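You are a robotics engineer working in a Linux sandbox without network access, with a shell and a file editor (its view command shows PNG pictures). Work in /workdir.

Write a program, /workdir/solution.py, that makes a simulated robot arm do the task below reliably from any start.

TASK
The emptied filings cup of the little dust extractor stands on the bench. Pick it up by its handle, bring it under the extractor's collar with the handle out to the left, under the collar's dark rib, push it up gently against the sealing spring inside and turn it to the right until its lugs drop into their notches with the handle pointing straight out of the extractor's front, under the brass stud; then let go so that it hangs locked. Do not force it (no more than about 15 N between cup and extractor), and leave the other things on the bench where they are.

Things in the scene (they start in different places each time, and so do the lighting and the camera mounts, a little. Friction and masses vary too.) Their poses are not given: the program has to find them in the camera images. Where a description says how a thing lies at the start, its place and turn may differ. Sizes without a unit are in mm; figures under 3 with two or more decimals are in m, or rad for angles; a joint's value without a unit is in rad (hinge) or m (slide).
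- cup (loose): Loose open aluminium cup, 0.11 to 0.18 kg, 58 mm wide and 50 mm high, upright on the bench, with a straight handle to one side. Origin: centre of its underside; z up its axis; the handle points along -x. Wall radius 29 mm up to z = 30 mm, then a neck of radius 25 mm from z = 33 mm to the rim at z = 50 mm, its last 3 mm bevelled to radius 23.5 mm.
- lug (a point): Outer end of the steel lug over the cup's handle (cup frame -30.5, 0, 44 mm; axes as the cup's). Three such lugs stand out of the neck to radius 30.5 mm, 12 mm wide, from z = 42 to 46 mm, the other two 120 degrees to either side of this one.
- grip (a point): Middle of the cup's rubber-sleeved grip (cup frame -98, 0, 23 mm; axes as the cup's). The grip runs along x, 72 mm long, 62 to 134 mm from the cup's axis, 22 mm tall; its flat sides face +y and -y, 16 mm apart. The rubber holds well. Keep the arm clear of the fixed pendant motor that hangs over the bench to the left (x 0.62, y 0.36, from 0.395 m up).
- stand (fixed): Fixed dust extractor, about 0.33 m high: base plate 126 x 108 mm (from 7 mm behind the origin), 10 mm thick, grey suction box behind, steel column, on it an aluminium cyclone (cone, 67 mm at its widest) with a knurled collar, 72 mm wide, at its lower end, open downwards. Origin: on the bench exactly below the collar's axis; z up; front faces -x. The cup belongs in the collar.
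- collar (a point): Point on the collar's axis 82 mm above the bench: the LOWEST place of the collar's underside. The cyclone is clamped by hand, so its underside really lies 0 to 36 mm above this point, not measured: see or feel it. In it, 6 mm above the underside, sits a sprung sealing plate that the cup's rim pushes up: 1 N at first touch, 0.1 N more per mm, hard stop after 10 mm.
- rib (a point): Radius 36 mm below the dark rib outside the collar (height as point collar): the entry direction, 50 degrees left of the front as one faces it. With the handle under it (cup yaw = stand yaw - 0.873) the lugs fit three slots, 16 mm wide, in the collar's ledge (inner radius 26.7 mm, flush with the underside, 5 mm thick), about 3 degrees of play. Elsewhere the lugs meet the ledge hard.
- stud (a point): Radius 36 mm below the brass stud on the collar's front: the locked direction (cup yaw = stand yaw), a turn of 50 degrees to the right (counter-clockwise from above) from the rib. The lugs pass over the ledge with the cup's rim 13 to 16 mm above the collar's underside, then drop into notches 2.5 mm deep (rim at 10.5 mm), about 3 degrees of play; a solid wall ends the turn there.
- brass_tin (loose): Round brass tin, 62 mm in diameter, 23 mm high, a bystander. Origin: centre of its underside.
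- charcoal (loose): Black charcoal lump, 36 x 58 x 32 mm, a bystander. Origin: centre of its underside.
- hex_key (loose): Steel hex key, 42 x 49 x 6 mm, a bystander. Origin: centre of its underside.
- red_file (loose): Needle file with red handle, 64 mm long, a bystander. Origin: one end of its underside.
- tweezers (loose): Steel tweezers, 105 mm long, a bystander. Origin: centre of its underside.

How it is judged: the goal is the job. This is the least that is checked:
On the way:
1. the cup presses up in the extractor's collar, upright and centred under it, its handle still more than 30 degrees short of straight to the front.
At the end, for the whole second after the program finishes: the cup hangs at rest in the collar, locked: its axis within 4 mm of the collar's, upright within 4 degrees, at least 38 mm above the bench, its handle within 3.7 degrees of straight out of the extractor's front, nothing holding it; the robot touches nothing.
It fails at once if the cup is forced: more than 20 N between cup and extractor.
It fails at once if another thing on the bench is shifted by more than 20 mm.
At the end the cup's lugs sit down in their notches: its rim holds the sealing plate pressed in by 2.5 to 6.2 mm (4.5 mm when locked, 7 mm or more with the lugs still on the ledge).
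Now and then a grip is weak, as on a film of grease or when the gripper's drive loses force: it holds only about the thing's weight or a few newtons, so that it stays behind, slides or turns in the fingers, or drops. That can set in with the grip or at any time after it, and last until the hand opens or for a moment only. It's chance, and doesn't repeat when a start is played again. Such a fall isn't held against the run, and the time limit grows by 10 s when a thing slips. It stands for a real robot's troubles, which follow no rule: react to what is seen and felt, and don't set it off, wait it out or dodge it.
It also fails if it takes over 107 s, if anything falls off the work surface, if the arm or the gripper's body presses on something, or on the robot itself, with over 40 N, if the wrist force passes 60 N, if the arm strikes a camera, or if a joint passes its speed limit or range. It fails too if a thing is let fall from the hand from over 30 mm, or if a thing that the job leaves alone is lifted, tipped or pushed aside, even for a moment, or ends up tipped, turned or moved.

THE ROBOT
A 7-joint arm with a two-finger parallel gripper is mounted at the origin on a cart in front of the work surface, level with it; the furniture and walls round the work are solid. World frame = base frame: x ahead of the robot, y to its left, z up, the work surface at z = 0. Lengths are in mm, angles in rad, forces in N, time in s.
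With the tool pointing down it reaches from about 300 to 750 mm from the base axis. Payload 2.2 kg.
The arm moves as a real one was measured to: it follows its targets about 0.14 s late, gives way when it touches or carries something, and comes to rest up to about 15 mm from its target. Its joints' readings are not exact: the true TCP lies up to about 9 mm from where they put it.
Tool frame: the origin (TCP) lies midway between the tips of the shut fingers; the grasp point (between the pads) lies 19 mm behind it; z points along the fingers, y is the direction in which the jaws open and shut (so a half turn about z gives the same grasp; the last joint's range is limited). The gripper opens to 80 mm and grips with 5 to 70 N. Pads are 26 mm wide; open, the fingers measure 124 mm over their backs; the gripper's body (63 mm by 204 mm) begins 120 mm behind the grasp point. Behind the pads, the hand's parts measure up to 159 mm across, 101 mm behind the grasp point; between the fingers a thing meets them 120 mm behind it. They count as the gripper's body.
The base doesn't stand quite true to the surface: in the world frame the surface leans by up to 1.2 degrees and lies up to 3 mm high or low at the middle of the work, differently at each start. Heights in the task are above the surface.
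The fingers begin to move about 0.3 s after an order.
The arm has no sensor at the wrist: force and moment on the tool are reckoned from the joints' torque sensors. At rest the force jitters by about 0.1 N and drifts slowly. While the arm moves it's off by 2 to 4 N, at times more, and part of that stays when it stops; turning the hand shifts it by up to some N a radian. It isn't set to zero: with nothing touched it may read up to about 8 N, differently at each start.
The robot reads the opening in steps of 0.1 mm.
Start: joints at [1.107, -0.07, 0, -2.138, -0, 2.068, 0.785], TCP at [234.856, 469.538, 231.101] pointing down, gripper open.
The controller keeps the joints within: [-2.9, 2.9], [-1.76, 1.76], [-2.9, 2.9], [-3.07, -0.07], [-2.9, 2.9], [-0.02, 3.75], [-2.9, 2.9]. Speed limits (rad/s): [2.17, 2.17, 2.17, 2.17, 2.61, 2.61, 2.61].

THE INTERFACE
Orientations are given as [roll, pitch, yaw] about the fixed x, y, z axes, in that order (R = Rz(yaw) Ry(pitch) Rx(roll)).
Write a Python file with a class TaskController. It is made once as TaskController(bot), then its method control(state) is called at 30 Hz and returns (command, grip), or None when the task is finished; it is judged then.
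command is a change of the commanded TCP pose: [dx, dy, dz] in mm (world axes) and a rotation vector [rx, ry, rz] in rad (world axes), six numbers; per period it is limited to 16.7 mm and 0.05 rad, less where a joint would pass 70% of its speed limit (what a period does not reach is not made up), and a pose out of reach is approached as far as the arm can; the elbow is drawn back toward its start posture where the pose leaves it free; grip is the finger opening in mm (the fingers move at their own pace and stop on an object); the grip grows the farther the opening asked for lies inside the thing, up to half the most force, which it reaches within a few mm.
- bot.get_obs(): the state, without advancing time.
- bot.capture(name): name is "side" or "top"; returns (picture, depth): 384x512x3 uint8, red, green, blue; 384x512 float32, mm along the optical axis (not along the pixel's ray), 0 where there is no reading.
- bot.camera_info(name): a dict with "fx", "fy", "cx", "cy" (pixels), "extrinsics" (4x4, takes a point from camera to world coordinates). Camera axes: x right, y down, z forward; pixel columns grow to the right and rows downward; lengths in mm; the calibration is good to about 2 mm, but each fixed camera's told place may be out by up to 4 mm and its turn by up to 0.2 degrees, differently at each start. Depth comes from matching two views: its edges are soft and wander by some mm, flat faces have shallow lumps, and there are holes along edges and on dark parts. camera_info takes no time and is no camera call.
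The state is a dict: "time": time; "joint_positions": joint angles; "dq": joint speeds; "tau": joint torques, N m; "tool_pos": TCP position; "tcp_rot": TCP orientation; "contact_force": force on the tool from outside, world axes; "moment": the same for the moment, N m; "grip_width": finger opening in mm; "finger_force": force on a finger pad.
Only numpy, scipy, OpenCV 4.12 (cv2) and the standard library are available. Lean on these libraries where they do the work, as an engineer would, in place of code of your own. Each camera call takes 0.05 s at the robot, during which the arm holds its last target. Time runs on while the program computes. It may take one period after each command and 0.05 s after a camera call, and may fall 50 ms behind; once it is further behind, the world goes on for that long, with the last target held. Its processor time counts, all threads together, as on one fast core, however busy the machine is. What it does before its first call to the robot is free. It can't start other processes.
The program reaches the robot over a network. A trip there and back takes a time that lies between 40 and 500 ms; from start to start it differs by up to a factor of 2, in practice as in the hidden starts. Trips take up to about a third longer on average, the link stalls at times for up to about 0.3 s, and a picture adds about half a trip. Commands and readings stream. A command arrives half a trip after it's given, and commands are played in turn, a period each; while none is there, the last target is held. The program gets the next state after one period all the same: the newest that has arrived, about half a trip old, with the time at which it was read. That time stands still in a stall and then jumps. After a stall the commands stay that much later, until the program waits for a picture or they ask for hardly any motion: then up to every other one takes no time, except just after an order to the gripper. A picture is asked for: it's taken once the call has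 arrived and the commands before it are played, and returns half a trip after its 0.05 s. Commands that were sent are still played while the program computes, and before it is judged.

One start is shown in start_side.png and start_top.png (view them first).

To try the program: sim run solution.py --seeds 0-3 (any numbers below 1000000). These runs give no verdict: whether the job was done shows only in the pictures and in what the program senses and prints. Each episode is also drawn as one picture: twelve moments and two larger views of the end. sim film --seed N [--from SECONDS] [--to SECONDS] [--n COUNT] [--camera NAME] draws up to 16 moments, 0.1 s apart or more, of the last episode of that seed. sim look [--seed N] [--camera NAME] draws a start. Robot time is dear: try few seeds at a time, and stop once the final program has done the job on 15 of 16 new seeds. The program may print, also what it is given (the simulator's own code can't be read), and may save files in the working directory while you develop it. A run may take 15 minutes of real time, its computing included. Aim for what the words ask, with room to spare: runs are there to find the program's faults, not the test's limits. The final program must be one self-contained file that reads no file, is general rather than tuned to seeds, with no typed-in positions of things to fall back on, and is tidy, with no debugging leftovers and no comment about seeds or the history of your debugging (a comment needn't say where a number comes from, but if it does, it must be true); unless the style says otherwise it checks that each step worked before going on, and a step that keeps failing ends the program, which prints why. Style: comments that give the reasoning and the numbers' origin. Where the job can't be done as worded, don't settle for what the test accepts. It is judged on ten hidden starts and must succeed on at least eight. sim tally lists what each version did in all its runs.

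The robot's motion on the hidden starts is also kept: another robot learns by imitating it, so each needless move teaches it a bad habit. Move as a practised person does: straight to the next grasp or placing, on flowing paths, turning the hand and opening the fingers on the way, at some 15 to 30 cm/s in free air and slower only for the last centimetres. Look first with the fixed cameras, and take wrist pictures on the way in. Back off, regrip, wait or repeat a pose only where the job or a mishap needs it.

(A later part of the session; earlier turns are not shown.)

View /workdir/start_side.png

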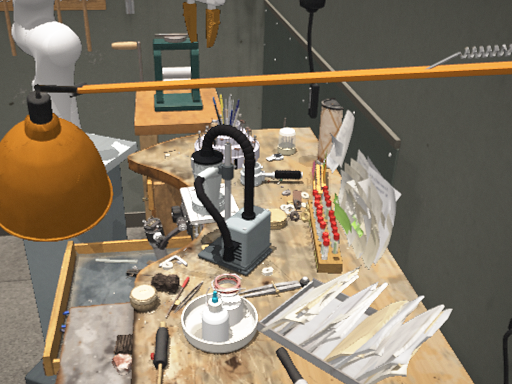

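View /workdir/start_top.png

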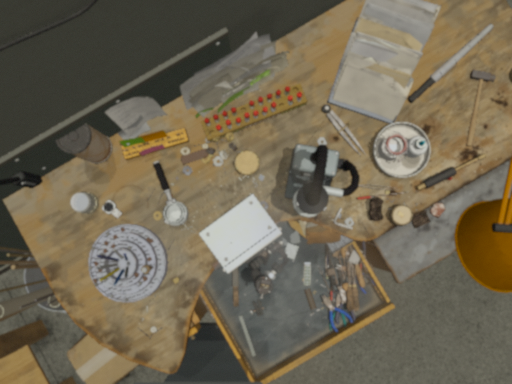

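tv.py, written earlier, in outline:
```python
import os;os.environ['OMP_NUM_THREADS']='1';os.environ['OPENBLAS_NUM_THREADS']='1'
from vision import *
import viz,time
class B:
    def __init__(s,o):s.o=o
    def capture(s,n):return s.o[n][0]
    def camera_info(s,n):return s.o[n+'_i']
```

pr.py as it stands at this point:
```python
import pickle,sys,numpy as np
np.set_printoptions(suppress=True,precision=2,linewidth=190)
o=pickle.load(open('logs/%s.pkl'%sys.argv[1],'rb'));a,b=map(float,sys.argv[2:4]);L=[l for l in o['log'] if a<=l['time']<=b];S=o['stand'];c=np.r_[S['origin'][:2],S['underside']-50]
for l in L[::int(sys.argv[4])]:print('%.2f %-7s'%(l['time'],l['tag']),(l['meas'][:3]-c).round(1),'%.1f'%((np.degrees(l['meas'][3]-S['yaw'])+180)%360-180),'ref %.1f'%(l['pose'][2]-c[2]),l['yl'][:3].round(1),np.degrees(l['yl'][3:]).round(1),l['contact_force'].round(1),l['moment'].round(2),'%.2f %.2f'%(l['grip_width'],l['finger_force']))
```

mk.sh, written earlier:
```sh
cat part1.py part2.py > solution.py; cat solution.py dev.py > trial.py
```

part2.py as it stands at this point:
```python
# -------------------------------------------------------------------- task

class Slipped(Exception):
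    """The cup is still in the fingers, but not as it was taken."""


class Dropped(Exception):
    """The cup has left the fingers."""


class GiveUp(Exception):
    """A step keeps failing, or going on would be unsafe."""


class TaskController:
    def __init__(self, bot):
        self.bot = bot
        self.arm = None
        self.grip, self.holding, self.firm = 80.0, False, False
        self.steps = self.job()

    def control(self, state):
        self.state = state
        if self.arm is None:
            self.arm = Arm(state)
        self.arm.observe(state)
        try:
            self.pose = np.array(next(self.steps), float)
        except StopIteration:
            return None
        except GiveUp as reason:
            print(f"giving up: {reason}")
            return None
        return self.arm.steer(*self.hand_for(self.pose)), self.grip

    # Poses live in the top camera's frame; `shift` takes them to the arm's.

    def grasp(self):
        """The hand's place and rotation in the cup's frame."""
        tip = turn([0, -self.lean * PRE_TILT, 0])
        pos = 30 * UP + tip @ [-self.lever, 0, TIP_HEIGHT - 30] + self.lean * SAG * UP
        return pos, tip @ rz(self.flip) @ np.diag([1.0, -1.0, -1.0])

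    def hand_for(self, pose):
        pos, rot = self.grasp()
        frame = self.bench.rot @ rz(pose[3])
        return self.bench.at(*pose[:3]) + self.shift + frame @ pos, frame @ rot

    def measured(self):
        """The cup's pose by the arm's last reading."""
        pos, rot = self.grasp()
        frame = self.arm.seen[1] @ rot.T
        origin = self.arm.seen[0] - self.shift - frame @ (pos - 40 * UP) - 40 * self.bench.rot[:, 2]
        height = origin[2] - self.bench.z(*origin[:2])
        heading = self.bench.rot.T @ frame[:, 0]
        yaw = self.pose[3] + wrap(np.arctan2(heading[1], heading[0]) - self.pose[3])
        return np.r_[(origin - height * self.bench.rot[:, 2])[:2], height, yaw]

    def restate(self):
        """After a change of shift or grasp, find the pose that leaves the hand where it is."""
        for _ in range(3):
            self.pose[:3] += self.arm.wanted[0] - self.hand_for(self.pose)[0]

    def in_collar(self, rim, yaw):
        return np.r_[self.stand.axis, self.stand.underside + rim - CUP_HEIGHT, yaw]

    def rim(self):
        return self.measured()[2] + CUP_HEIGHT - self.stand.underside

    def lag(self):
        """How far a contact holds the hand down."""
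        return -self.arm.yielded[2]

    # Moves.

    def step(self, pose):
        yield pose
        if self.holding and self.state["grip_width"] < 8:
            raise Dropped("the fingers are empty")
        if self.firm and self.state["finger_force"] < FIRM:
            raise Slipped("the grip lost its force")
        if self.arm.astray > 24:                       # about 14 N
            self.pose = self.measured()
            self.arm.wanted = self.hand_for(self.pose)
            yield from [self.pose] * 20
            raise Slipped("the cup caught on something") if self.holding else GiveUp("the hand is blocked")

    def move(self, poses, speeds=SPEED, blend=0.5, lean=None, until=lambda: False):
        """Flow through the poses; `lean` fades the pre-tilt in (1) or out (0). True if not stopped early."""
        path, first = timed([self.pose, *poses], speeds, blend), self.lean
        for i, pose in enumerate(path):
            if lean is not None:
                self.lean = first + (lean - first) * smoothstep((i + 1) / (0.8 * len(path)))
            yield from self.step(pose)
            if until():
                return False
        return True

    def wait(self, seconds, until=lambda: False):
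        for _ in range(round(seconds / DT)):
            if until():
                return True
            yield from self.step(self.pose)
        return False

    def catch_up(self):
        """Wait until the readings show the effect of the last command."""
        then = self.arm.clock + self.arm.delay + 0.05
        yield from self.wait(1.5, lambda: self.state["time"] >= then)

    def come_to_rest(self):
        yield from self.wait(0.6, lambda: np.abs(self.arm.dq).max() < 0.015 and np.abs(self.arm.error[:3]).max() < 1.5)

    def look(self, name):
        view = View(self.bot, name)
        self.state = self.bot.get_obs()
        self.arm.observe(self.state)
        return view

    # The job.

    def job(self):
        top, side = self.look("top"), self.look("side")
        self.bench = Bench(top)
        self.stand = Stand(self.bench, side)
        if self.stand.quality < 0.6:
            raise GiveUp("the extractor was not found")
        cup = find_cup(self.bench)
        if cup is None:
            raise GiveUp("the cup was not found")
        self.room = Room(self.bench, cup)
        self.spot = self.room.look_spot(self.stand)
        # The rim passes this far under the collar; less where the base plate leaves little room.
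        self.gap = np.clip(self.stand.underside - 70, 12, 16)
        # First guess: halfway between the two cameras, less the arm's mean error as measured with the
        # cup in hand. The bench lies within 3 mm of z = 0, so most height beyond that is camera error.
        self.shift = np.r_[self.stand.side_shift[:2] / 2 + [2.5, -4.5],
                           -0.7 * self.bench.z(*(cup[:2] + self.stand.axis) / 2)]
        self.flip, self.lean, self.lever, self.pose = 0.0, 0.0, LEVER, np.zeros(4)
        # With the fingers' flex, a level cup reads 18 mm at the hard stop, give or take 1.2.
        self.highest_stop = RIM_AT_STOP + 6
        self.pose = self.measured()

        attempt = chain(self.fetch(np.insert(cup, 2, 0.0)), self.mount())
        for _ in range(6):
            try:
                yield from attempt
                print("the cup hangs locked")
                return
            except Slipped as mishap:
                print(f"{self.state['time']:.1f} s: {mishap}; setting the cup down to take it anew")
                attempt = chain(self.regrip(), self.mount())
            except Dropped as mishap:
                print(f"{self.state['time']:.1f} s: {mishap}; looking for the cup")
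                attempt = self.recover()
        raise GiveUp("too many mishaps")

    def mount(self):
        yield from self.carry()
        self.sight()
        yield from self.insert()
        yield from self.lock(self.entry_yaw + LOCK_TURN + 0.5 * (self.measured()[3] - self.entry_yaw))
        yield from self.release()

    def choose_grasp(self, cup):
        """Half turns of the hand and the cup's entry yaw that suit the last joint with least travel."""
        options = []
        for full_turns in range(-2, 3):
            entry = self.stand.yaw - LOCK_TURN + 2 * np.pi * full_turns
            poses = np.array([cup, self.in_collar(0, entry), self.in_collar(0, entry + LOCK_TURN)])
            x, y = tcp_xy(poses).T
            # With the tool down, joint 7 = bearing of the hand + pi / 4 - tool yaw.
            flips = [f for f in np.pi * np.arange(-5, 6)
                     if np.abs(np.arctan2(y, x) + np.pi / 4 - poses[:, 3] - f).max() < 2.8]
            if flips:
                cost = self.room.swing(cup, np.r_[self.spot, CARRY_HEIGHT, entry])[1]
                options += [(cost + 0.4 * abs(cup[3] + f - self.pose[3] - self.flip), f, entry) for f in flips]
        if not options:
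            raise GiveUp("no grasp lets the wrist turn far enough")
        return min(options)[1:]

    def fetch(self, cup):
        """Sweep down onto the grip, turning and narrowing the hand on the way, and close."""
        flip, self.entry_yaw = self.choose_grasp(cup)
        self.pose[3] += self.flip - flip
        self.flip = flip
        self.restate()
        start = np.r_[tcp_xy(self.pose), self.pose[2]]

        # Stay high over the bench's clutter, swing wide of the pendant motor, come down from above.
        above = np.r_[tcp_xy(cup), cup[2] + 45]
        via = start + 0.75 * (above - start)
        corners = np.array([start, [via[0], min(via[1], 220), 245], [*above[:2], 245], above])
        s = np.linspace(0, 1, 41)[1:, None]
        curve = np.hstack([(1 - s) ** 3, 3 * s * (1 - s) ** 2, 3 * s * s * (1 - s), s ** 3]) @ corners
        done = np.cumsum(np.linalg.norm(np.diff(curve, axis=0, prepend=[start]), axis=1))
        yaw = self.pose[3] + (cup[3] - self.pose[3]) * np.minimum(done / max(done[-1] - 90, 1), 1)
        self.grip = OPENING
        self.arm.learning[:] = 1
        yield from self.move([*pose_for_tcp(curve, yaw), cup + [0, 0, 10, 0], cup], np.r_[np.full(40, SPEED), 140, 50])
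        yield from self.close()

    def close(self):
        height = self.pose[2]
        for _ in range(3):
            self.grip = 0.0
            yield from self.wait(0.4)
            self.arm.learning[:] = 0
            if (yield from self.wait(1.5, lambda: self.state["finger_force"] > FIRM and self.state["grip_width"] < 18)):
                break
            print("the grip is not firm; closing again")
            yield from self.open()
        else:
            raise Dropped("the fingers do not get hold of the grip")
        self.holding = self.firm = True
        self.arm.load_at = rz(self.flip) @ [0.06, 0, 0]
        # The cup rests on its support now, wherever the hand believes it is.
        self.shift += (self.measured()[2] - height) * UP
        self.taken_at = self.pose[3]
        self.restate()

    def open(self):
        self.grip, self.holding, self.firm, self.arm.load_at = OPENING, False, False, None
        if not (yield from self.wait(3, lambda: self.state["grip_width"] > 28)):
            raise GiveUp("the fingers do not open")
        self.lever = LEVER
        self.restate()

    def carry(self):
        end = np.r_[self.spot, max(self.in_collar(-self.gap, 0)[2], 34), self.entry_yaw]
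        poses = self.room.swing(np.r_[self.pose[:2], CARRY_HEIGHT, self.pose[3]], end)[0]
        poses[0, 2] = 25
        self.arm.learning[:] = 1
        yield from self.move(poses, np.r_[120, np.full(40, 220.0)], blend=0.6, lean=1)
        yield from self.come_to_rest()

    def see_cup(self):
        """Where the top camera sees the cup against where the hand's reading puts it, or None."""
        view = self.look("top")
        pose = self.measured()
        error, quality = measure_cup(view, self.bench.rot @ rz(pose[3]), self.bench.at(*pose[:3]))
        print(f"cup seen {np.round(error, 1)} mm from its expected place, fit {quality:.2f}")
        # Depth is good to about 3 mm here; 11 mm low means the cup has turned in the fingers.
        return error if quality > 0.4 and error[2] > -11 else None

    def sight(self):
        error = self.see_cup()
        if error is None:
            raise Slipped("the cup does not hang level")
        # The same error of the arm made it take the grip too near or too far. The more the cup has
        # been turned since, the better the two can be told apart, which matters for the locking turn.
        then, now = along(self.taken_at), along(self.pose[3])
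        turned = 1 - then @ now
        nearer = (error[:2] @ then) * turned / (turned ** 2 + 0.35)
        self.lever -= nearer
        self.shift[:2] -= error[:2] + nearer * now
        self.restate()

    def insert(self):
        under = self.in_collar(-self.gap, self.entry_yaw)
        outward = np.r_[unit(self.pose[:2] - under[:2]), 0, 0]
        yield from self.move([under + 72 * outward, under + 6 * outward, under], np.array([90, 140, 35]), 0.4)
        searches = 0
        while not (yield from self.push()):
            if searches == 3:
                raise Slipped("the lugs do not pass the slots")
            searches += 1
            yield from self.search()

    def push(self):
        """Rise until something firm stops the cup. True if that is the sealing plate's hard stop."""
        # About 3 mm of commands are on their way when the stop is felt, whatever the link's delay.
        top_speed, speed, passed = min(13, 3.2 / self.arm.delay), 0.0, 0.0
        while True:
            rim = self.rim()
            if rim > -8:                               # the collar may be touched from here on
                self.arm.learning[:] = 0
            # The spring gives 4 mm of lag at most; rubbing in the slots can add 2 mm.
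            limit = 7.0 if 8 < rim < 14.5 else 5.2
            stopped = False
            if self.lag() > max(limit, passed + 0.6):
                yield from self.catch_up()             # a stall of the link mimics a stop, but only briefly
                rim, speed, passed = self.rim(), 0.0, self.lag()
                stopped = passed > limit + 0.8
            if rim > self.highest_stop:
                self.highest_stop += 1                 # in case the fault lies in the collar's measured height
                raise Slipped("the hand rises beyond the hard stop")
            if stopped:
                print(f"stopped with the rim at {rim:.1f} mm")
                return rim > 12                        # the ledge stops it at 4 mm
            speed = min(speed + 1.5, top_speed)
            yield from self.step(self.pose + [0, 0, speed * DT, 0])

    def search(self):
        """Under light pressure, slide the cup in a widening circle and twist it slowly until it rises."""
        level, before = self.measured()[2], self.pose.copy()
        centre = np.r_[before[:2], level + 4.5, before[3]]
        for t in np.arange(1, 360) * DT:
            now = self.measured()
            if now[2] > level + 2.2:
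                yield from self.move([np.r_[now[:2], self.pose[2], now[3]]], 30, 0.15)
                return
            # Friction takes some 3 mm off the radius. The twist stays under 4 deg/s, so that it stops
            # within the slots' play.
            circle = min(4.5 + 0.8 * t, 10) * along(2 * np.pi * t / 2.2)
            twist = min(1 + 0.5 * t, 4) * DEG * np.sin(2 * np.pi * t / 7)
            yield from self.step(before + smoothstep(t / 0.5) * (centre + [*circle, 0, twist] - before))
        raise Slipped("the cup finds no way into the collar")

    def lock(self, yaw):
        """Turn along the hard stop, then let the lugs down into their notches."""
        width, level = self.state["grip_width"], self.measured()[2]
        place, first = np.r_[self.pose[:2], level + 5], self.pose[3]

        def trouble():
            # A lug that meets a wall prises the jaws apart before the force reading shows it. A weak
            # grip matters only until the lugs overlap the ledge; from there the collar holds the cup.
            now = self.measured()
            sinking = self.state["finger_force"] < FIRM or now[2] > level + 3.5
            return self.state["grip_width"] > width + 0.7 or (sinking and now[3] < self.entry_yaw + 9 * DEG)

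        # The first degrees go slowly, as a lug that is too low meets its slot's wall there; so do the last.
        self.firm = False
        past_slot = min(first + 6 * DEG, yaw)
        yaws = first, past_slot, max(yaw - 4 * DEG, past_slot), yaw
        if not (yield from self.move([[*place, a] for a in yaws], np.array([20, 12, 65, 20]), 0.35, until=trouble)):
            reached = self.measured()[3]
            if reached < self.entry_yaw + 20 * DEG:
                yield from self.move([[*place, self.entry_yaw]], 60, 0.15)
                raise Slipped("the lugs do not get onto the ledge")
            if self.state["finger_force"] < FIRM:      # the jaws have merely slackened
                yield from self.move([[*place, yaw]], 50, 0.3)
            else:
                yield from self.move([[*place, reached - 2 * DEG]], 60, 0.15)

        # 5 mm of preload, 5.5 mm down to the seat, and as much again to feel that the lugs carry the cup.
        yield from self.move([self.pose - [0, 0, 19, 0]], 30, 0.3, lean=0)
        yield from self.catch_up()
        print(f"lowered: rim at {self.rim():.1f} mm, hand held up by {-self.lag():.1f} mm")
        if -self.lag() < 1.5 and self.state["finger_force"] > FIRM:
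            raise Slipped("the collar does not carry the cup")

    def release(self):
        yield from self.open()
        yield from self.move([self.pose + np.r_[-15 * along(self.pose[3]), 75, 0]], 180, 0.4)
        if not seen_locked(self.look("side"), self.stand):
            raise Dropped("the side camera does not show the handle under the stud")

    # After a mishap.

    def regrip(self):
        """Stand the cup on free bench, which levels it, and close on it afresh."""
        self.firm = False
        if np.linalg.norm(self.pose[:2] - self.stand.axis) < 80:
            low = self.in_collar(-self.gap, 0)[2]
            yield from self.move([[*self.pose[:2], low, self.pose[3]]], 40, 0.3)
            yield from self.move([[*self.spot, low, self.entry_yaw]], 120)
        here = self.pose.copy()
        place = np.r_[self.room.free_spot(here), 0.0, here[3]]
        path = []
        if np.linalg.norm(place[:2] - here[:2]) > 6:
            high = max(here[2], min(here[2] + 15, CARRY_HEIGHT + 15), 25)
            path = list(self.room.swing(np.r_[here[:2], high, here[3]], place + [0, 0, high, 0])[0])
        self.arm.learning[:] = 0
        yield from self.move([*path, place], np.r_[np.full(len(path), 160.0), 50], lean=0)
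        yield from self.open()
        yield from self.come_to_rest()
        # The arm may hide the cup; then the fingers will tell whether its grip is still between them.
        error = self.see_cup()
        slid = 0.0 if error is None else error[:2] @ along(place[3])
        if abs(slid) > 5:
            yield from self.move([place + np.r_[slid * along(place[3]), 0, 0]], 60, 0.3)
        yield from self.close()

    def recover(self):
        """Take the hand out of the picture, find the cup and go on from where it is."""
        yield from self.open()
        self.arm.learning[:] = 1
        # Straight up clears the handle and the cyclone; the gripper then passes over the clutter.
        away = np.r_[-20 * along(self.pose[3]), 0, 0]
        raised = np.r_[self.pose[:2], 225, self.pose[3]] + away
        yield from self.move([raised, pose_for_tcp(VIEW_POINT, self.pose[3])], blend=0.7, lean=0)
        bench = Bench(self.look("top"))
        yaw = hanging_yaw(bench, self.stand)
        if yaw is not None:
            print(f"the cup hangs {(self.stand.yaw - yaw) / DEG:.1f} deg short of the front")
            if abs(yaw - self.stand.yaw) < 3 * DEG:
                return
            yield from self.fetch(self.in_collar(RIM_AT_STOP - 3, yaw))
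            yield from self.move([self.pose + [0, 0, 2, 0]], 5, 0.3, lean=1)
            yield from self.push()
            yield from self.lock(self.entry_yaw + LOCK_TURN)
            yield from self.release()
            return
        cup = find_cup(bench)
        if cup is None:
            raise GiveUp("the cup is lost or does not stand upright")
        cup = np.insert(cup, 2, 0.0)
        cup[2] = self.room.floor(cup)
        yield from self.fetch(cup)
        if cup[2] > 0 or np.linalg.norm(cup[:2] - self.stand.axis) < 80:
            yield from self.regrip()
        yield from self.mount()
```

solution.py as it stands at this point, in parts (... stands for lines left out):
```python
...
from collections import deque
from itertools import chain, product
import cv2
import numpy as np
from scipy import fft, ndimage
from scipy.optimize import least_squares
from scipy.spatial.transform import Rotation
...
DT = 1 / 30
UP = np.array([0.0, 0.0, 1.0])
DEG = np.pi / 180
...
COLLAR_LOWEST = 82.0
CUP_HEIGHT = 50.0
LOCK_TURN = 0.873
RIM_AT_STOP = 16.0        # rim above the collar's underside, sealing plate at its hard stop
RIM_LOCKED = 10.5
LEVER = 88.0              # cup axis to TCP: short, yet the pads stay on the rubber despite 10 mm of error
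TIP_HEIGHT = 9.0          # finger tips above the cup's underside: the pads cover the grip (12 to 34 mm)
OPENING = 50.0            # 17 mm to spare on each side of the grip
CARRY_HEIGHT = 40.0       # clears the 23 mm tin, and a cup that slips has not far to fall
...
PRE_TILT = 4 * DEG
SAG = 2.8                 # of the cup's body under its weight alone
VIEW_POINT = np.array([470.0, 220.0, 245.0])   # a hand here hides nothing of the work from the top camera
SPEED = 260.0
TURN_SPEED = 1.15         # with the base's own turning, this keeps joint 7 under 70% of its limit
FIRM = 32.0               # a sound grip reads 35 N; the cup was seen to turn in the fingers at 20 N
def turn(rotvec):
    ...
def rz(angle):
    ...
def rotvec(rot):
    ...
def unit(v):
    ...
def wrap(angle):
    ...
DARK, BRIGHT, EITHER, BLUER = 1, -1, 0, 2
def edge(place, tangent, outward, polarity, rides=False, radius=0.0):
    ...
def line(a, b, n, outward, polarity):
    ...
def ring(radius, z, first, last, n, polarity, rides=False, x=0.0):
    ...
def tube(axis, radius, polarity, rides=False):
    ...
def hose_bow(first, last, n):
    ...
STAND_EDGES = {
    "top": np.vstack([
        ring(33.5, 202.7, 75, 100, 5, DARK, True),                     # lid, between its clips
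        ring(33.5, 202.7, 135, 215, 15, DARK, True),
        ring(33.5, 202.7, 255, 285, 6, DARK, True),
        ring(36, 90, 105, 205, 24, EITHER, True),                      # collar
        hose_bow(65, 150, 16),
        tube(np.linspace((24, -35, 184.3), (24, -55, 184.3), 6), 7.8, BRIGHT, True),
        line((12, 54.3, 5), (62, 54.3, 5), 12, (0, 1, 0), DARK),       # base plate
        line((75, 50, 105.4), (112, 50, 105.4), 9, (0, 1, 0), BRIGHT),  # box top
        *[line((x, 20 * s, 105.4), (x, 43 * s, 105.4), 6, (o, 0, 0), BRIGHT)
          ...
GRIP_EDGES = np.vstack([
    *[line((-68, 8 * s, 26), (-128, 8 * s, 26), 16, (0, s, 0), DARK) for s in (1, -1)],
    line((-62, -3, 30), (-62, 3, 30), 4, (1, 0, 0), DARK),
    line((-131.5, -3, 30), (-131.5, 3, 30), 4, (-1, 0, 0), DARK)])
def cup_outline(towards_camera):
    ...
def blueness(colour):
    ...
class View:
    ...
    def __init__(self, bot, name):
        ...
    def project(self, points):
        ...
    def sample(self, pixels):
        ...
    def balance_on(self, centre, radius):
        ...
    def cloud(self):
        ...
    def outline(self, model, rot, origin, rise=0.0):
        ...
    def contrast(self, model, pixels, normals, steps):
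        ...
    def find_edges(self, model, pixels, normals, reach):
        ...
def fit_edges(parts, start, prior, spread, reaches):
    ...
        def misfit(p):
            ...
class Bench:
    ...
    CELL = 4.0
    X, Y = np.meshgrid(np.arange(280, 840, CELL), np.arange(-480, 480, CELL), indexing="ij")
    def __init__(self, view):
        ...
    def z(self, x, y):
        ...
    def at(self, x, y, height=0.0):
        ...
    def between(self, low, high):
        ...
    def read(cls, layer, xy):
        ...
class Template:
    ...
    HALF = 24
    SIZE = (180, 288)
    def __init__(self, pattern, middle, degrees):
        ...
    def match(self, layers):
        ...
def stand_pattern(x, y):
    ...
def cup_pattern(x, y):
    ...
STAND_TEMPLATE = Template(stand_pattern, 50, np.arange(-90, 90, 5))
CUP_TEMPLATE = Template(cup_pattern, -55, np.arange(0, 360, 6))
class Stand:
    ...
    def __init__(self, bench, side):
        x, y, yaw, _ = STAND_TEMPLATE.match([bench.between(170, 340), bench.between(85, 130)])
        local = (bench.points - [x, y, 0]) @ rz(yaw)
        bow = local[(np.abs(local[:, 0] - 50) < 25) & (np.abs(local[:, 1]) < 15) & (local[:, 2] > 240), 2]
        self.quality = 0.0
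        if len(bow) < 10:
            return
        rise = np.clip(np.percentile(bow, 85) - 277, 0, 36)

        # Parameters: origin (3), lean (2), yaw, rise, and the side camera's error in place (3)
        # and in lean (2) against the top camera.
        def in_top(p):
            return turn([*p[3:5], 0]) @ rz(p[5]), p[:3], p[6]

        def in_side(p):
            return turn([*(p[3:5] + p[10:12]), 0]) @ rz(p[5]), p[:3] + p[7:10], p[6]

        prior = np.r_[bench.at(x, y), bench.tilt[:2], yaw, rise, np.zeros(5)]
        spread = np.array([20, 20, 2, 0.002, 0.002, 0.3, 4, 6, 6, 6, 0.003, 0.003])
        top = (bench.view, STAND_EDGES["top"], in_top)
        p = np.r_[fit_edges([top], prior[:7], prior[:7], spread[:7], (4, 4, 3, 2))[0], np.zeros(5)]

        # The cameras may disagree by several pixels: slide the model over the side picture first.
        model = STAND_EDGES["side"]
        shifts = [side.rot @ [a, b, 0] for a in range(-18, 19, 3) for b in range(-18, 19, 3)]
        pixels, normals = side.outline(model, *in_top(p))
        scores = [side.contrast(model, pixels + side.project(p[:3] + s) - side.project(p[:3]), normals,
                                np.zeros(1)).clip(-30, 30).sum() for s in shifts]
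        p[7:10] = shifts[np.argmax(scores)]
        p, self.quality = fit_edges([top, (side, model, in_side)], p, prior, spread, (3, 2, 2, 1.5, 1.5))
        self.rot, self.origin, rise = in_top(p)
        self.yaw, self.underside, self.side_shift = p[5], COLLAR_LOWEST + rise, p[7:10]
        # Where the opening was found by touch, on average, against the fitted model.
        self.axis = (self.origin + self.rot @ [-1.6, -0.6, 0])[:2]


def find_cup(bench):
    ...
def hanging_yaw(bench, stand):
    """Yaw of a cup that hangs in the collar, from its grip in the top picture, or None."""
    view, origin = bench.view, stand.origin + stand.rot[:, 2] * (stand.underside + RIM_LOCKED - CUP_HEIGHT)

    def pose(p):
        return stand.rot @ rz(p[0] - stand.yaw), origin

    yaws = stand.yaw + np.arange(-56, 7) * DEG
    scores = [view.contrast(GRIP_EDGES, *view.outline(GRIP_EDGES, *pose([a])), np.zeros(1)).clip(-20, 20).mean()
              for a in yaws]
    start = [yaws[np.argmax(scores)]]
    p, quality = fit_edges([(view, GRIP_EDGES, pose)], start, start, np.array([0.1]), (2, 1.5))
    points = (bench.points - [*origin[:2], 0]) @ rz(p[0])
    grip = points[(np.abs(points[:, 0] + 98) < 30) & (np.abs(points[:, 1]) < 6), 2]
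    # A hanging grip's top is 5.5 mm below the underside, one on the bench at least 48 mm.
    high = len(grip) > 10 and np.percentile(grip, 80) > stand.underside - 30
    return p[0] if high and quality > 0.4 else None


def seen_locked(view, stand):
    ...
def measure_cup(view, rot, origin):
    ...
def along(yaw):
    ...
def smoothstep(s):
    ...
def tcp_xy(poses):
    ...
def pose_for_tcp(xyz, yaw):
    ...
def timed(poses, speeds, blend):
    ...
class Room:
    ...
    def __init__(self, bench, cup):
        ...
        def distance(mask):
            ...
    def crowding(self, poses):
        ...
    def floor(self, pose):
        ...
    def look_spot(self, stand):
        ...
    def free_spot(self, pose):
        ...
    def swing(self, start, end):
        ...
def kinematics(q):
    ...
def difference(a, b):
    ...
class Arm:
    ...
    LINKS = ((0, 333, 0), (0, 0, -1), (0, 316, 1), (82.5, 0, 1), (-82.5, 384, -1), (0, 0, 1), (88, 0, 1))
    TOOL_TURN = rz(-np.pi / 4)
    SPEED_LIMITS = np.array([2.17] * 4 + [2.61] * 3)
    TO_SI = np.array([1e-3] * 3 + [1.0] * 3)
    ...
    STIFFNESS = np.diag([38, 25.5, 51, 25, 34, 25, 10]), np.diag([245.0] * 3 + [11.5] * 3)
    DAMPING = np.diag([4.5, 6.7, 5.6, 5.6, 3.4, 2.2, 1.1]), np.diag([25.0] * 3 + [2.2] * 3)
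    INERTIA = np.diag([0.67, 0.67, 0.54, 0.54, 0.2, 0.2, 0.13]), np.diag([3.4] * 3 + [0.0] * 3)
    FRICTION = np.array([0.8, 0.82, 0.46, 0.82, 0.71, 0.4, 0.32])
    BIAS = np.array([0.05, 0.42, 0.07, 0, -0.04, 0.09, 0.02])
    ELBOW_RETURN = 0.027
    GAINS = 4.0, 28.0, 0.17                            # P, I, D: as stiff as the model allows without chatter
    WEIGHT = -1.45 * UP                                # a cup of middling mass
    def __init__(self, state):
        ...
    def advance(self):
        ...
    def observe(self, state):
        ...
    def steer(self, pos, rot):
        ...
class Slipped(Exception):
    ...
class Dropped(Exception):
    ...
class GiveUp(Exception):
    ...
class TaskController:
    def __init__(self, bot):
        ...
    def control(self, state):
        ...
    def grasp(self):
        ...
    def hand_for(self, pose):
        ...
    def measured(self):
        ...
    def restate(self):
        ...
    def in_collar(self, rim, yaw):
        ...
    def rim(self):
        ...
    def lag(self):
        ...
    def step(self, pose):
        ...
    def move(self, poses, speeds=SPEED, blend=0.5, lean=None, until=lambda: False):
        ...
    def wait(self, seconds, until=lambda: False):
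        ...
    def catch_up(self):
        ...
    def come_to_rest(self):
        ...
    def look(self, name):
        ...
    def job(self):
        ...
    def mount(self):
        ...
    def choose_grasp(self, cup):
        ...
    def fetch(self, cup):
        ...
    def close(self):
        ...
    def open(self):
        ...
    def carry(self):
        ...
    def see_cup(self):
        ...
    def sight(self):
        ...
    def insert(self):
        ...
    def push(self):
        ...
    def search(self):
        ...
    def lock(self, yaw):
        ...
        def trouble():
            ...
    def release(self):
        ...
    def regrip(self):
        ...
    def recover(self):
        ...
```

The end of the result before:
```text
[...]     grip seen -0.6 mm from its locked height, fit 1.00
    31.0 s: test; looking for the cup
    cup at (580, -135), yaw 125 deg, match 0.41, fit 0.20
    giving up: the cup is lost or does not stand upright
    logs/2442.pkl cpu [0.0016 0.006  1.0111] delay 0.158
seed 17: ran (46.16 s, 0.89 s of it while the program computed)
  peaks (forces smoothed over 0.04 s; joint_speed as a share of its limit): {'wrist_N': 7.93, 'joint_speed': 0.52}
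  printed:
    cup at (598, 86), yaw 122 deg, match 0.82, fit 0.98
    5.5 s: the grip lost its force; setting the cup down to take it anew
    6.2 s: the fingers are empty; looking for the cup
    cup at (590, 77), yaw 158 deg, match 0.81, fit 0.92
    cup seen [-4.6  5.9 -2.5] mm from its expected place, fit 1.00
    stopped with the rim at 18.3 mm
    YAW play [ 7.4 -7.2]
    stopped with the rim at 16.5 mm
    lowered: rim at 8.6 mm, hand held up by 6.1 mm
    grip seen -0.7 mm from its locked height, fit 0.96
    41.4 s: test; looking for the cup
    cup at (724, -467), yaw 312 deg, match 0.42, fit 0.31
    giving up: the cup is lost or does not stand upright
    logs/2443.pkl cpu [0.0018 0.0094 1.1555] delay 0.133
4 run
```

```bash
cd /workdir; cat > sp6.py <<'E'
import pickle,sys,types
from tv import over
from solution import *
T=[]
for f in sys.argv[1:]:
    o=pickle.load(open('logs/%s.pkl'%f,'rb'));S=types.SimpleNamespace(**o['stand']);v=View.__new__(View);v.__dict__.update(o['pics'][-1][1]);b=Bench(v)
    og=S.origin+S.rot[:,2]*(S.underside-39.5);T.append(over(v,GRIP_EDGES,(S.rot,og),40,6))
    pts=(b.points-[*og[:2],0])@rz(S.yaw);g=pts[(abs(pts[:,0]+98)<30)&(abs(pts[:,1])<6),2];print(len(g),np.percentile(g,[20,50,80]) if len(g) else 0,S.underside,hanging_yaw(b,S))
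cv2.imwrite('t.png',np.hstack(T))
E
python3 sp6.py 2439 2441 2442 2443; python3 pr.py 2443 5.1 7 2
```

View /workdir/t.png

```text
116 [62.45642373 81.12464856 89.7932435 ] 117.11628284933221 -0.15412546851496559
107 [51.7235122  64.1578964  70.07442713] 86.03873134491563 -0.33602134586439986
158 [-174.31570284   21.29259742   69.21077574] 106.36511429067961 None
88 [-58.4640099   43.62004156  56.15407156] 91.07910459942389 None
5.14 close   [-21.2 349.9 -43. ] 140.4 ref -41.1 [ 0.6  0.5 -1.5] [ 0.  -0.1  0. ] [-1.4 -1.2 -1. ] [ 0.1  -0.15 -0.15] 31.82 0.00
5.20 close   [-21.1 350.  -42.8] 140.4 ref -41.1 [ 0.6  0.5 -1.5] [ 0.1 -0.1  0. ] [-1.7 -1.6 -0.6] [ 0.21 -0.25 -0.21] 25.96 0.00
5.25 close   [-21.1 350.  -42.7] 140.4 ref -41.1 [ 0.6  0.5 -1.5] [ 0.1 -0.1  0. ] [-1.8 -1.8 -1.2] [ 0.26 -0.24 -0.25] 21.01 0.15
5.33 carry   [-21.  350.  -41.1] 140.4 ref -39.5 [ 0.7  0.5 -1.6] [ 0.1 -0.1  0. ] [-1.1 -1.4 -1.9] [ 0.36 -0.43 -0.4 ] 13.94 35.46
5.40 carry   [-20.9 350.1 -41.1] 140.4 ref -39.4 [ 0.7  0.5 -1.5] [ 0.1 -0.1  0. ] [-1.9 -1.7 -0.5] [ 0.24 -0.31 -0.22] 13.84 34.91
5.47 carry   [-20.9 350.1 -41.1] 140.4 ref -39.0 [ 0.5  0.4 -1.2] [ 0.  -0.1  0. ] [-1.9 -2.  -1.2] [ 0.29 -0.34 -0.27] 13.84 34.91
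5.54 regrip  [-20.9 350.1 -41.1] 140.4 ref -39.0 [ 0.6  0.4 -0.8] [ 0.1 -0.1 -0. ] [-2.1 -2.1 -1.4] [ 0.28 -0.29 -0.29] 15.45 6.05
5.61 regrip  [-20.8 350.1 -40.9] 140.3 ref -38.5 [ 0.7  0.6 -0.6] [ 0.1 -0.1 -0. ] [-2.  -2.2 -1.8] [ 0.35 -0.28 -0.34] 15.65 4.53
5.67 regrip  [-20.4 350.2 -39.9] 140.3 ref -36.7 [ 0.9  0.8 -0.3] [ 0.1 -0.1 -0. ] [-1.  -1.6 -1.4] [ 0.24 -0.1  -0.25] 15.65 4.43
5.73 regrip  [-20.  350.2 -38.5] 140.4 ref -33.1 [1.4 0.8 0.8] [ 0.1 -0.2 -0. ] [ 0.1 -0.4 -0.1] [-0.03 -0.09 -0.06] 15.65 4.43
5.81 regrip  [-20.1 350.3 -36.9] 140.4 ref -28.2 [1.4 0.8 1.5] [ 0.2 -0.2 -0. ] [-0.8  0.  -1.7] [-0.18 -0.03  0.06] 15.65 4.43
5.87 regrip  [-20.5 350.4 -35.6] 140.4 ref -23.8 [1.1 0.9 0.9] [ 0.2 -0.1 -0. ] [-0.5  0.7 -1.5] [-0.26 -0.18  0.16] 15.65 4.43
5.92 regrip  [-20.9 350.4 -32.9] 140.4 ref -21.3 [ 0.8  0.8 -0.2] [ 0.2 -0.1 -0. ] [ 0.2 -0.8 -2. ] [ 0.05 -0.02 -0.16] 15.65 4.43
5.92 regrip  [-20.9 350.4 -32.9] 140.4 ref -21.5 [ 0.8  0.8 -0.2] [ 0.2 -0.1 -0. ] [ 0.2 -0.8 -2. ] [ 0.05 -0.02 -0.16] 15.65 4.43
5.92 regrip  [-20.9 350.4 -32.9] 140.4 ref -23.8 [ 0.8  0.8 -0.2] [ 0.2 -0.1 -0. ] [ 0.2 -0.8 -2. ] [ 0.05 -0.02 -0.16] 15.65 4.43
6.13 regrip  [-23.8 352.1 -12.7] 140.3 ref -27.0 [2.3 1.1 6.2] [ 0.3 -0.1 -0.1] [ 0.5 -0.8  0.3] [ 0.08 -0.08 -0.19] 14.14 4.42
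6.19 open    [-25.6 352.7  -8.4] 140.3 ref -28.7 [ 2.7  1.2 11.3] [ 0.4 -0.3 -0.1] [ 0.4 -0.3 -0.3] [-0.06  0.24 -0.08] 7.47 0.00
6.28 open    [-28.8 353.3  -6. ] 140.3 ref -28.7 [ 0.9  1.5 17.4] [ 0.4 -0.3 -0. ] [ 0.2 -2.   1.4] [ 0.29 -0.08 -0.35] 1.31 0.00
6.34 open    [-32.3 353.5  -8.2] 140.4 ref -28.7 [-2.8  1.9 19.1] [ 0.5  0.1 -0. ] [-0.5 -0.8 -0.1] [ 0.08  0.2  -0.17] 0.51 0.00
6.40 open    [-33.3 352.9 -12.1] 140.4 ref -28.7 [-3.7  1.5 17.1] [0.4 0.  0. ] [ 0.2 -3.2  0.3] [-0.07  0.22 -0.4 ] 0.51 0.85
6.47 open    [-32.1 351.4 -17.3] 140.4 ref -28.7 [-3.3  0.  11.8] [ 0.2 -0.2  0. ] [-1.7 -2.2  9.2] [ 0.28  1.16 -0.35] 0.51 5.42
6.53 open    [-32.4 350.  -20.9] 140.4 ref -28.7 [-4.7 -1.3  7.5] [ 0.1 -0.   0. ] [-3.7 -3.2  7.5] [ 0.08  0.96 -0.32] 0.51 3.49
6.60 open    [-32.  349.3 -21.3] 140.4 ref -28.7 [-4.6 -2.1  6.9] [0.1 0.  0. ] [-3.2 -0.7  1.3] [-0.05  1.02 -0.03] 0.51 1.41
6.67 open    [-29.6 350.  -19.9] 140.4 ref -28.7 [-2.1 -1.4  8.6] [ 0.1 -0.2  0. ] [ 0.5 -2.9 -0.9] [ 0.34  0.23 -0.48] 0.51 0.03
6.73 open    [-28.8 351.2 -19.7] 140.4 ref -28.7 [-1.1 -0.2  8.9] [ 0.2 -0.3  0. ] [-0.4 -1.4  0.4] [ 0.19 -0.22 -0.2 ] 0.51 0.01
6.81 open    [-29.5 352.2 -21.2] 140.4 ref -28.7 [-1.7  0.8  7.4] [ 0.2 -0.2  0. ] [-2.  -1.8 -0.2] [ 0.18 -0.27 -0.21] 0.81 0.19
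6.87 open    [-30.2 352.2 -22.6] 140.4 ref -28.7 [-2.4  0.9  5.9] [ 0.1 -0.1  0.1] [ 0.6 -1.5 -0.6] [ 0.09  0.29 -0.28] 4.55 0.21
6.93 open    [-30.8 352.1 -23.9] 140.4 ref -28.7 [-3.1  0.8  4.6] [0.1 0.1 0.1] [ 0.5 -2.8 -2.1] [ 0.3   0.57 -0.52] 10.50 0.22
7.00 open    [-31.  352.  -24.6] 140.4 ref -28.7 [-3.3  0.6  3.8] [0.1 0.1 0.1] [ 0.5 -2.6 -3.2] [ 0.2   0.75 -0.47] 16.97 0.15
```

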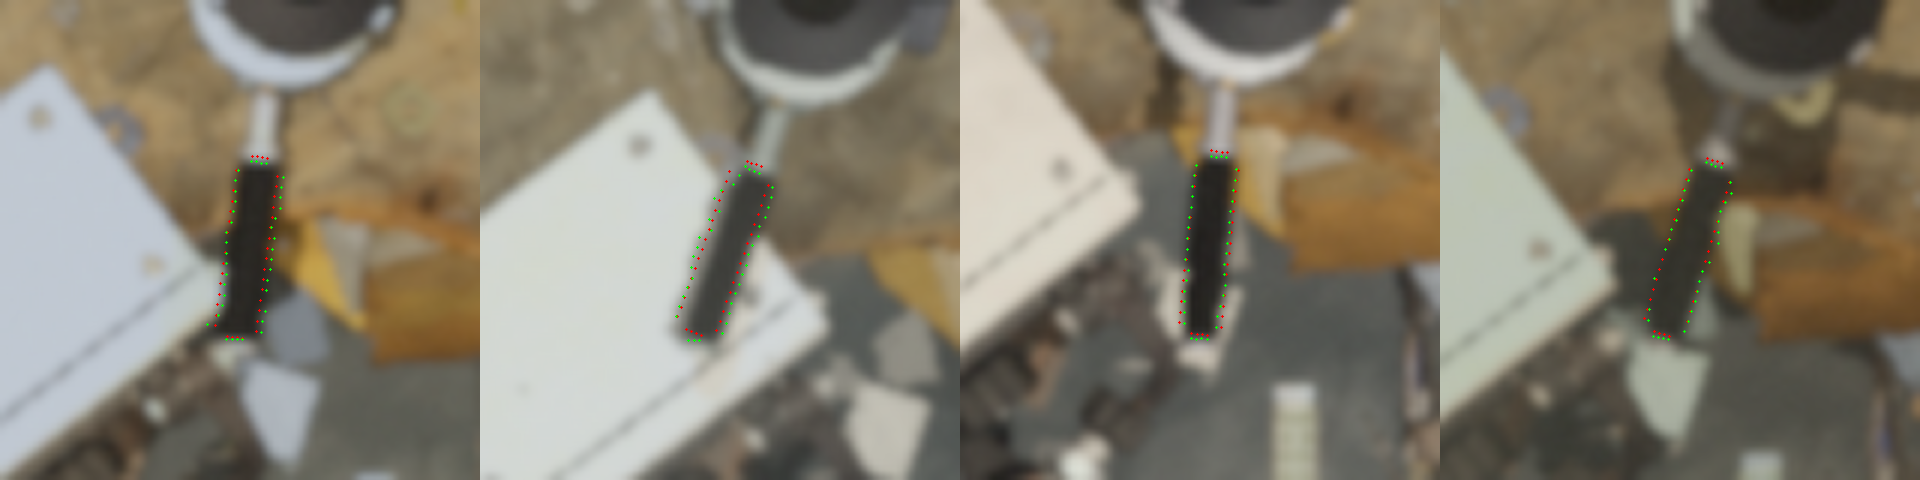

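```bash
cd /workdir; python3 - <<'E'
def rep(s,a,b):
    assert s.count(a)==1,(a,s.count(a));return s.replace(a,b)
s=open('part1.py').read()
s=rep(s,"[-1.6, -0.6, 0]","[-1.0, -1.3, 0]")
s=rep(s,'''    # A hanging grip's top is 5.5 mm below the underside, one on the bench at least 48 mm.
    high = len(grip) > 10 and np.percentile(grip, 80) > stand.underside - 30
''','''    # A hanging grip's top is at least 76 mm up, a standing one's at most 47; depth blurs both downward.
    high = len(grip) > 10 and np.percentile(grip, 90) > 50
''')
s=rep(s,"return stand.rot @ rz(p[0] - stand.yaw), origin\n","return stand.rot @ rz(p[0] - stand.yaw), origin + [*p[1:], 0]\n")
s=rep(s,"*pose([a]))","*pose([a, 0, 0]))")
s=rep(s,"""    start = [yaws[np.argmax(scores)]]
    p, quality = fit_edges([(view, GRIP_EDGES, pose)], start, start, np.array([0.1]), (2, 1.5))""","""    start = [yaws[np.argmax(scores)], 0, 0]
    p, quality = fit_edges([(view, GRIP_EDGES, pose)], start, start, np.array([0.1, 0.5, 0.5]), (2, 1.5))""")
open('part1.py','w').write(s)
s=open('part2.py').read()
s=rep(s,'''    def open(self):
        self.grip, self.holding, self.firm, self.arm.load_at = OPENING, False, False, None
        if not (yield from self.wait(3, lambda: self.state["grip_width"] > 28)):
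            raise GiveUp("the fingers do not open")
        self.lever = LEVER
        self.restate()
''','''    def let_go(self):
        self.grip, self.holding, self.firm, self.arm.load_at = OPENING, False, False, None
        self.lever = LEVER
        self.restate()

    def open(self):
        self.let_go()
        if not (yield from self.wait(3, lambda: self.state["grip_width"] > 28)):
            raise GiveUp("the fingers do not open")
''')
s=rep(s,'''        yield from self.open()
        self.arm.learning[:] = 1
''','''        self.let_go()
        self.arm.learning[:] = 1
''')
s=rep(s,"self.taken_at = self.pose[3]\n        self.restate()\n","self.restate()\n        self.taken_at = np.r_[self.pose[:2], height, self.pose[3]]\n")
s=rep(s,"along(self.taken_at)","along(self.taken_at[3])")
a=s.index("        if np.linalg.norm(self.pose[:2] - self.stand.axis) < 80:\n            low");b=s.index("        self.arm.learning[:] = 0\n        yield from self.move([*path, place]")
s=s[:a]+'''        under = np.linalg.norm(self.pose[:2] - self.stand.axis) < 80
        if under:
            low = self.in_collar(-self.gap, 0)[2]
            yield from self.move([[*self.pose[:2], low, self.pose[3]]], 40, 0.3)
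            yield from self.move([[*self.spot, low, self.entry_yaw]], 120)
        here = self.pose.copy()
        place, path = np.r_[here[:2], 0.0, here[3]], []
        if under or self.taken_at[2] > 0 or np.linalg.norm(here[:2] - self.taken_at[:2]) > 20:
            place[:2] = self.room.free_spot(here)
        if np.linalg.norm(place[:2] - here[:2]) > 6:
            # A cup that hangs askew needs extra height, but a slack grip would only lose it by lifting.
            high = max(here[2] + 15 * (self.state["finger_force"] > FIRM), 25)
            path = list(self.room.swing(np.r_[here[:2], high, here[3]], place + [0, 0, high, 0])[0])
'''+s[b:]
open('part2.py','w').write(s)
E
cat > fault.py <<'E'
_T3=TaskController
class TaskController(_T3):
    _t0=None;_over=False
    def control(s,st):
        tag,after,dur,g,mask=FAULT
        if s._t0 is None and getattr(s,'_tag','')==tag:s._t0=st['time']+after
        on=s._t0 is not None and s._t0<=st['time']<s._t0+dur and not s._over
        if on and s.grip>0:s._over=True
        if mask and s._t0 is not None and s._t0<=st['time']<s._t0+dur+1.2 and not s._over and st['grip_width']>8:st=dict(st,finger_force=35.,grip_width=13.9)
        out=super().control(st)
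        if out is None:print('fault at',s._t0)
        return out if out is None or not on or s._over else (out[0],g)
E
sh mk.sh
run(){ cat trial.py fault.py > f$1.py; echo "FAULT=$2" >> f$1.py; echo "== $2"; sim run f$1.py --seeds $1 | grep -v "run$"; }
run 20 "('carry',0.6,99,15.3,True)" ; run 21 "('insert',0.7,99,15.3,True)"; run 22 "('push',1.8,0.8,15.2,True)"; run 23 "('insert',1.0,1.0,30,False)"; run 24 "('lock',-0.0,99,15.3,False)"; run 25 "('lock',0.9,99,15.3,True)"
```

```text
== ('carry',0.6,99,15.3,True)
seed 20: ran (33.85 s, 0.39 s of it while the program computed)
  peaks (forces smoothed over 0.04 s; joint_speed as a share of its limit): {'wrist_N': 5.86, 'joint_speed': 0.47}
  printed:
    cup at (629, 115), yaw 77 deg, match 0.84, fit 0.92
    cup seen [ 0.  -3.5 -0.8] mm from its expected place, fit 0.95
    13.7 s: the hand rises beyond the hard stop; setting the cup down to take it anew
    cup seen [3.6 0.4 0.8] mm from its expected place, fit 1.00
    cup seen [ 2.9 -0.3 -1.3] mm from its expected place, fit 0.91
    stopped with the rim at 17.2 mm
    lowered: rim at 8.7 mm, hand held up by 5.5 mm
    grip seen -0.4 mm from its locked height, fit 1.00
    the cup hangs locked
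    logs/2561.pkl cpu [0.0011 0.004  0.4795] delay 0.133
    fault at 5.8416999999999994
seed 20 drawn, picture: /workdir/pics/film_48_20.png
== ('insert',0.7,99,15.3,True)
seed 21: ran (34.6 s, 0.31 s of it while the program computed)
  peaks (forces smoothed over 0.04 s; joint_speed as a share of its limit): {'wrist_N': 5.66, 'joint_speed': 0.46}
  printed:
    cup at (646, 103), yaw 68 deg, match 0.77, fit 0.86
    cup seen [-2.6  7.  -3.3] mm from its expected place, fit 0.80
    13.9 s: the hand rises beyond the hard stop; setting the cup down to take it anew
    cup seen [-0.2  5.8 -2. ] mm from its expected place, fit 0.93
    cup seen [ 1.8 -1.4 -3.9] mm from its expected place, fit 1.00
    stopped with the rim at 18.6 mm
    lowered: rim at 9.9 mm, hand held up by 5.2 mm
    grip seen +0.4 mm from its locked height, fit 0.79
    the cup hangs locked
    logs/2582.pkl cpu [0.0024 0.0059 0.4805] delay 0.158
    fault at 9.825
seed 21 drawn, picture: /workdir/pics/film_49_21.png
== ('push',1.8,0.8,15.2,True)
seed 22: ran (37.71 s, 0.35 s of it while the program computed)
  peaks (forces smoothed over 0.04 s; joint_speed as a share of its limit): {'wrist_N': 5.44, 'joint_speed': 0.44}
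  printed:
    cup at (638, 84), yaw 52 deg, match 0.83, fit 0.95
    5.4 s: the grip lost its force; setting the cup down to take it anew
    cup seen [0. 0. 0.] mm from its expected place, fit 0.00
    cup seen [-0.7 -1.2 -3.8] mm from its expected place, fit 1.00
    17.2 s: the hand rises beyond the hard stop; setting the cup down to take it anew
    cup seen [ 2.1  1.2 -4.4] mm from its expected place, fit 1.00
    cup seen [-0.1 -0.1 -3.1] mm from its expected place, fit 1.00
    stopped with the rim at 19.0 mm
    lowered: rim at 9.6 mm, hand held up by 4.3 mm
    grip seen +0.6 mm from its locked height, fit 1.00
    the cup hangs locked
    logs/2603.pkl cpu [0.0017 0.0074 0.4631] delay 0.158
    fault at 15.5667
seed 22 drawn, picture: /workdir/pics/film_50_22.png
== ('insert',1.0,1.0,30,False)
seed 23: ran (15.31 s, 0.47 s of it while the program computed)
  peaks (forces smoothed over 0.04 s; joint_speed as a share of its limit): {'wrist_N': 3.09, 'joint_speed': 0.35}
  printed:
    cup at (682, -31), yaw 302 deg, match 0.73, fit 0.96
    cup seen [-0.5 -2.  -4.2] mm from its expected place, fit 1.00
    9.4 s: the grip lost its force; setting the cup down to take it anew
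    10.7 s: the fingers are empty; looking for the cup
    cup at (599, 283), yaw 81 deg, match 0.46, fit 0.40
    giving up: the cup is lost or does not stand upright
    logs/2628.pkl cpu [0.0019 0.013  0.4151] delay 0.1
    fault at 9.0
seed 23 drawn, picture: /workdir/pics/film_51_23.png
== ('lock',-0.0,99,15.3,False)
seed 24: ran (32.87 s, 0.23 s of it while the program computed)
  peaks (forces smoothed over 0.04 s; joint_speed as a share of its limit): {'wrist_N': 6.54, 'joint_speed': 0.43}
  printed:
    cup at (602, -17), yaw 263 deg, match 0.79, fit 1.00
    cup seen [-0.1  3.1 -2. ] mm from its expected place, fit 1.00
    stopped with the rim at 18.4 mm
    12.6 s: the lugs do not get onto the ledge; setting the cup down to take it anew
    cup seen [ 1.4 -3.1  3.5] mm from its expected place, fit 0.93
    cup seen [-0.6 -3.5 -2.7] mm from its expected place, fit 1.00
    stopped with the rim at 18.6 mm
    lowered: rim at 10.4 mm, hand held up by 5.8 mm
    grip seen +0.2 mm from its locked height, fit 1.00
    the cup hangs locked
    logs/2649.pkl cpu [0.0016 0.0061 0.3951] delay 0.158
    fault at 11.925
seed 24 drawn, picture: /workdir/pics/film_52_24.png
== ('lock',0.9,99,15.3,True)
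seed 25: ran (20.43 s, 0.28 s of it while the program computed)
  peaks (forces smoothed over 0.04 s; joint_speed as a share of its limit): {'wrist_N': 5.29, 'joint_speed': 0.47}
  printed:
    cup at (577, 87), yaw 121 deg, match 0.76, fit 0.99
    cup seen [-3.1  8.4 -3.3] mm from its expected place, fit 0.95
    stopped with the rim at 18.1 mm
    lowered: rim at 9.1 mm, hand held up by 5.1 mm
    grip seen +0.1 mm from its locked height, fit 1.00
    the cup hangs locked
    logs/2670.pkl cpu [0.0013 0.0053 0.4134] delay 0.125
    fault at 14.6417
seed 25 drawn, picture: /workdir/pics/film_53_25.png
```

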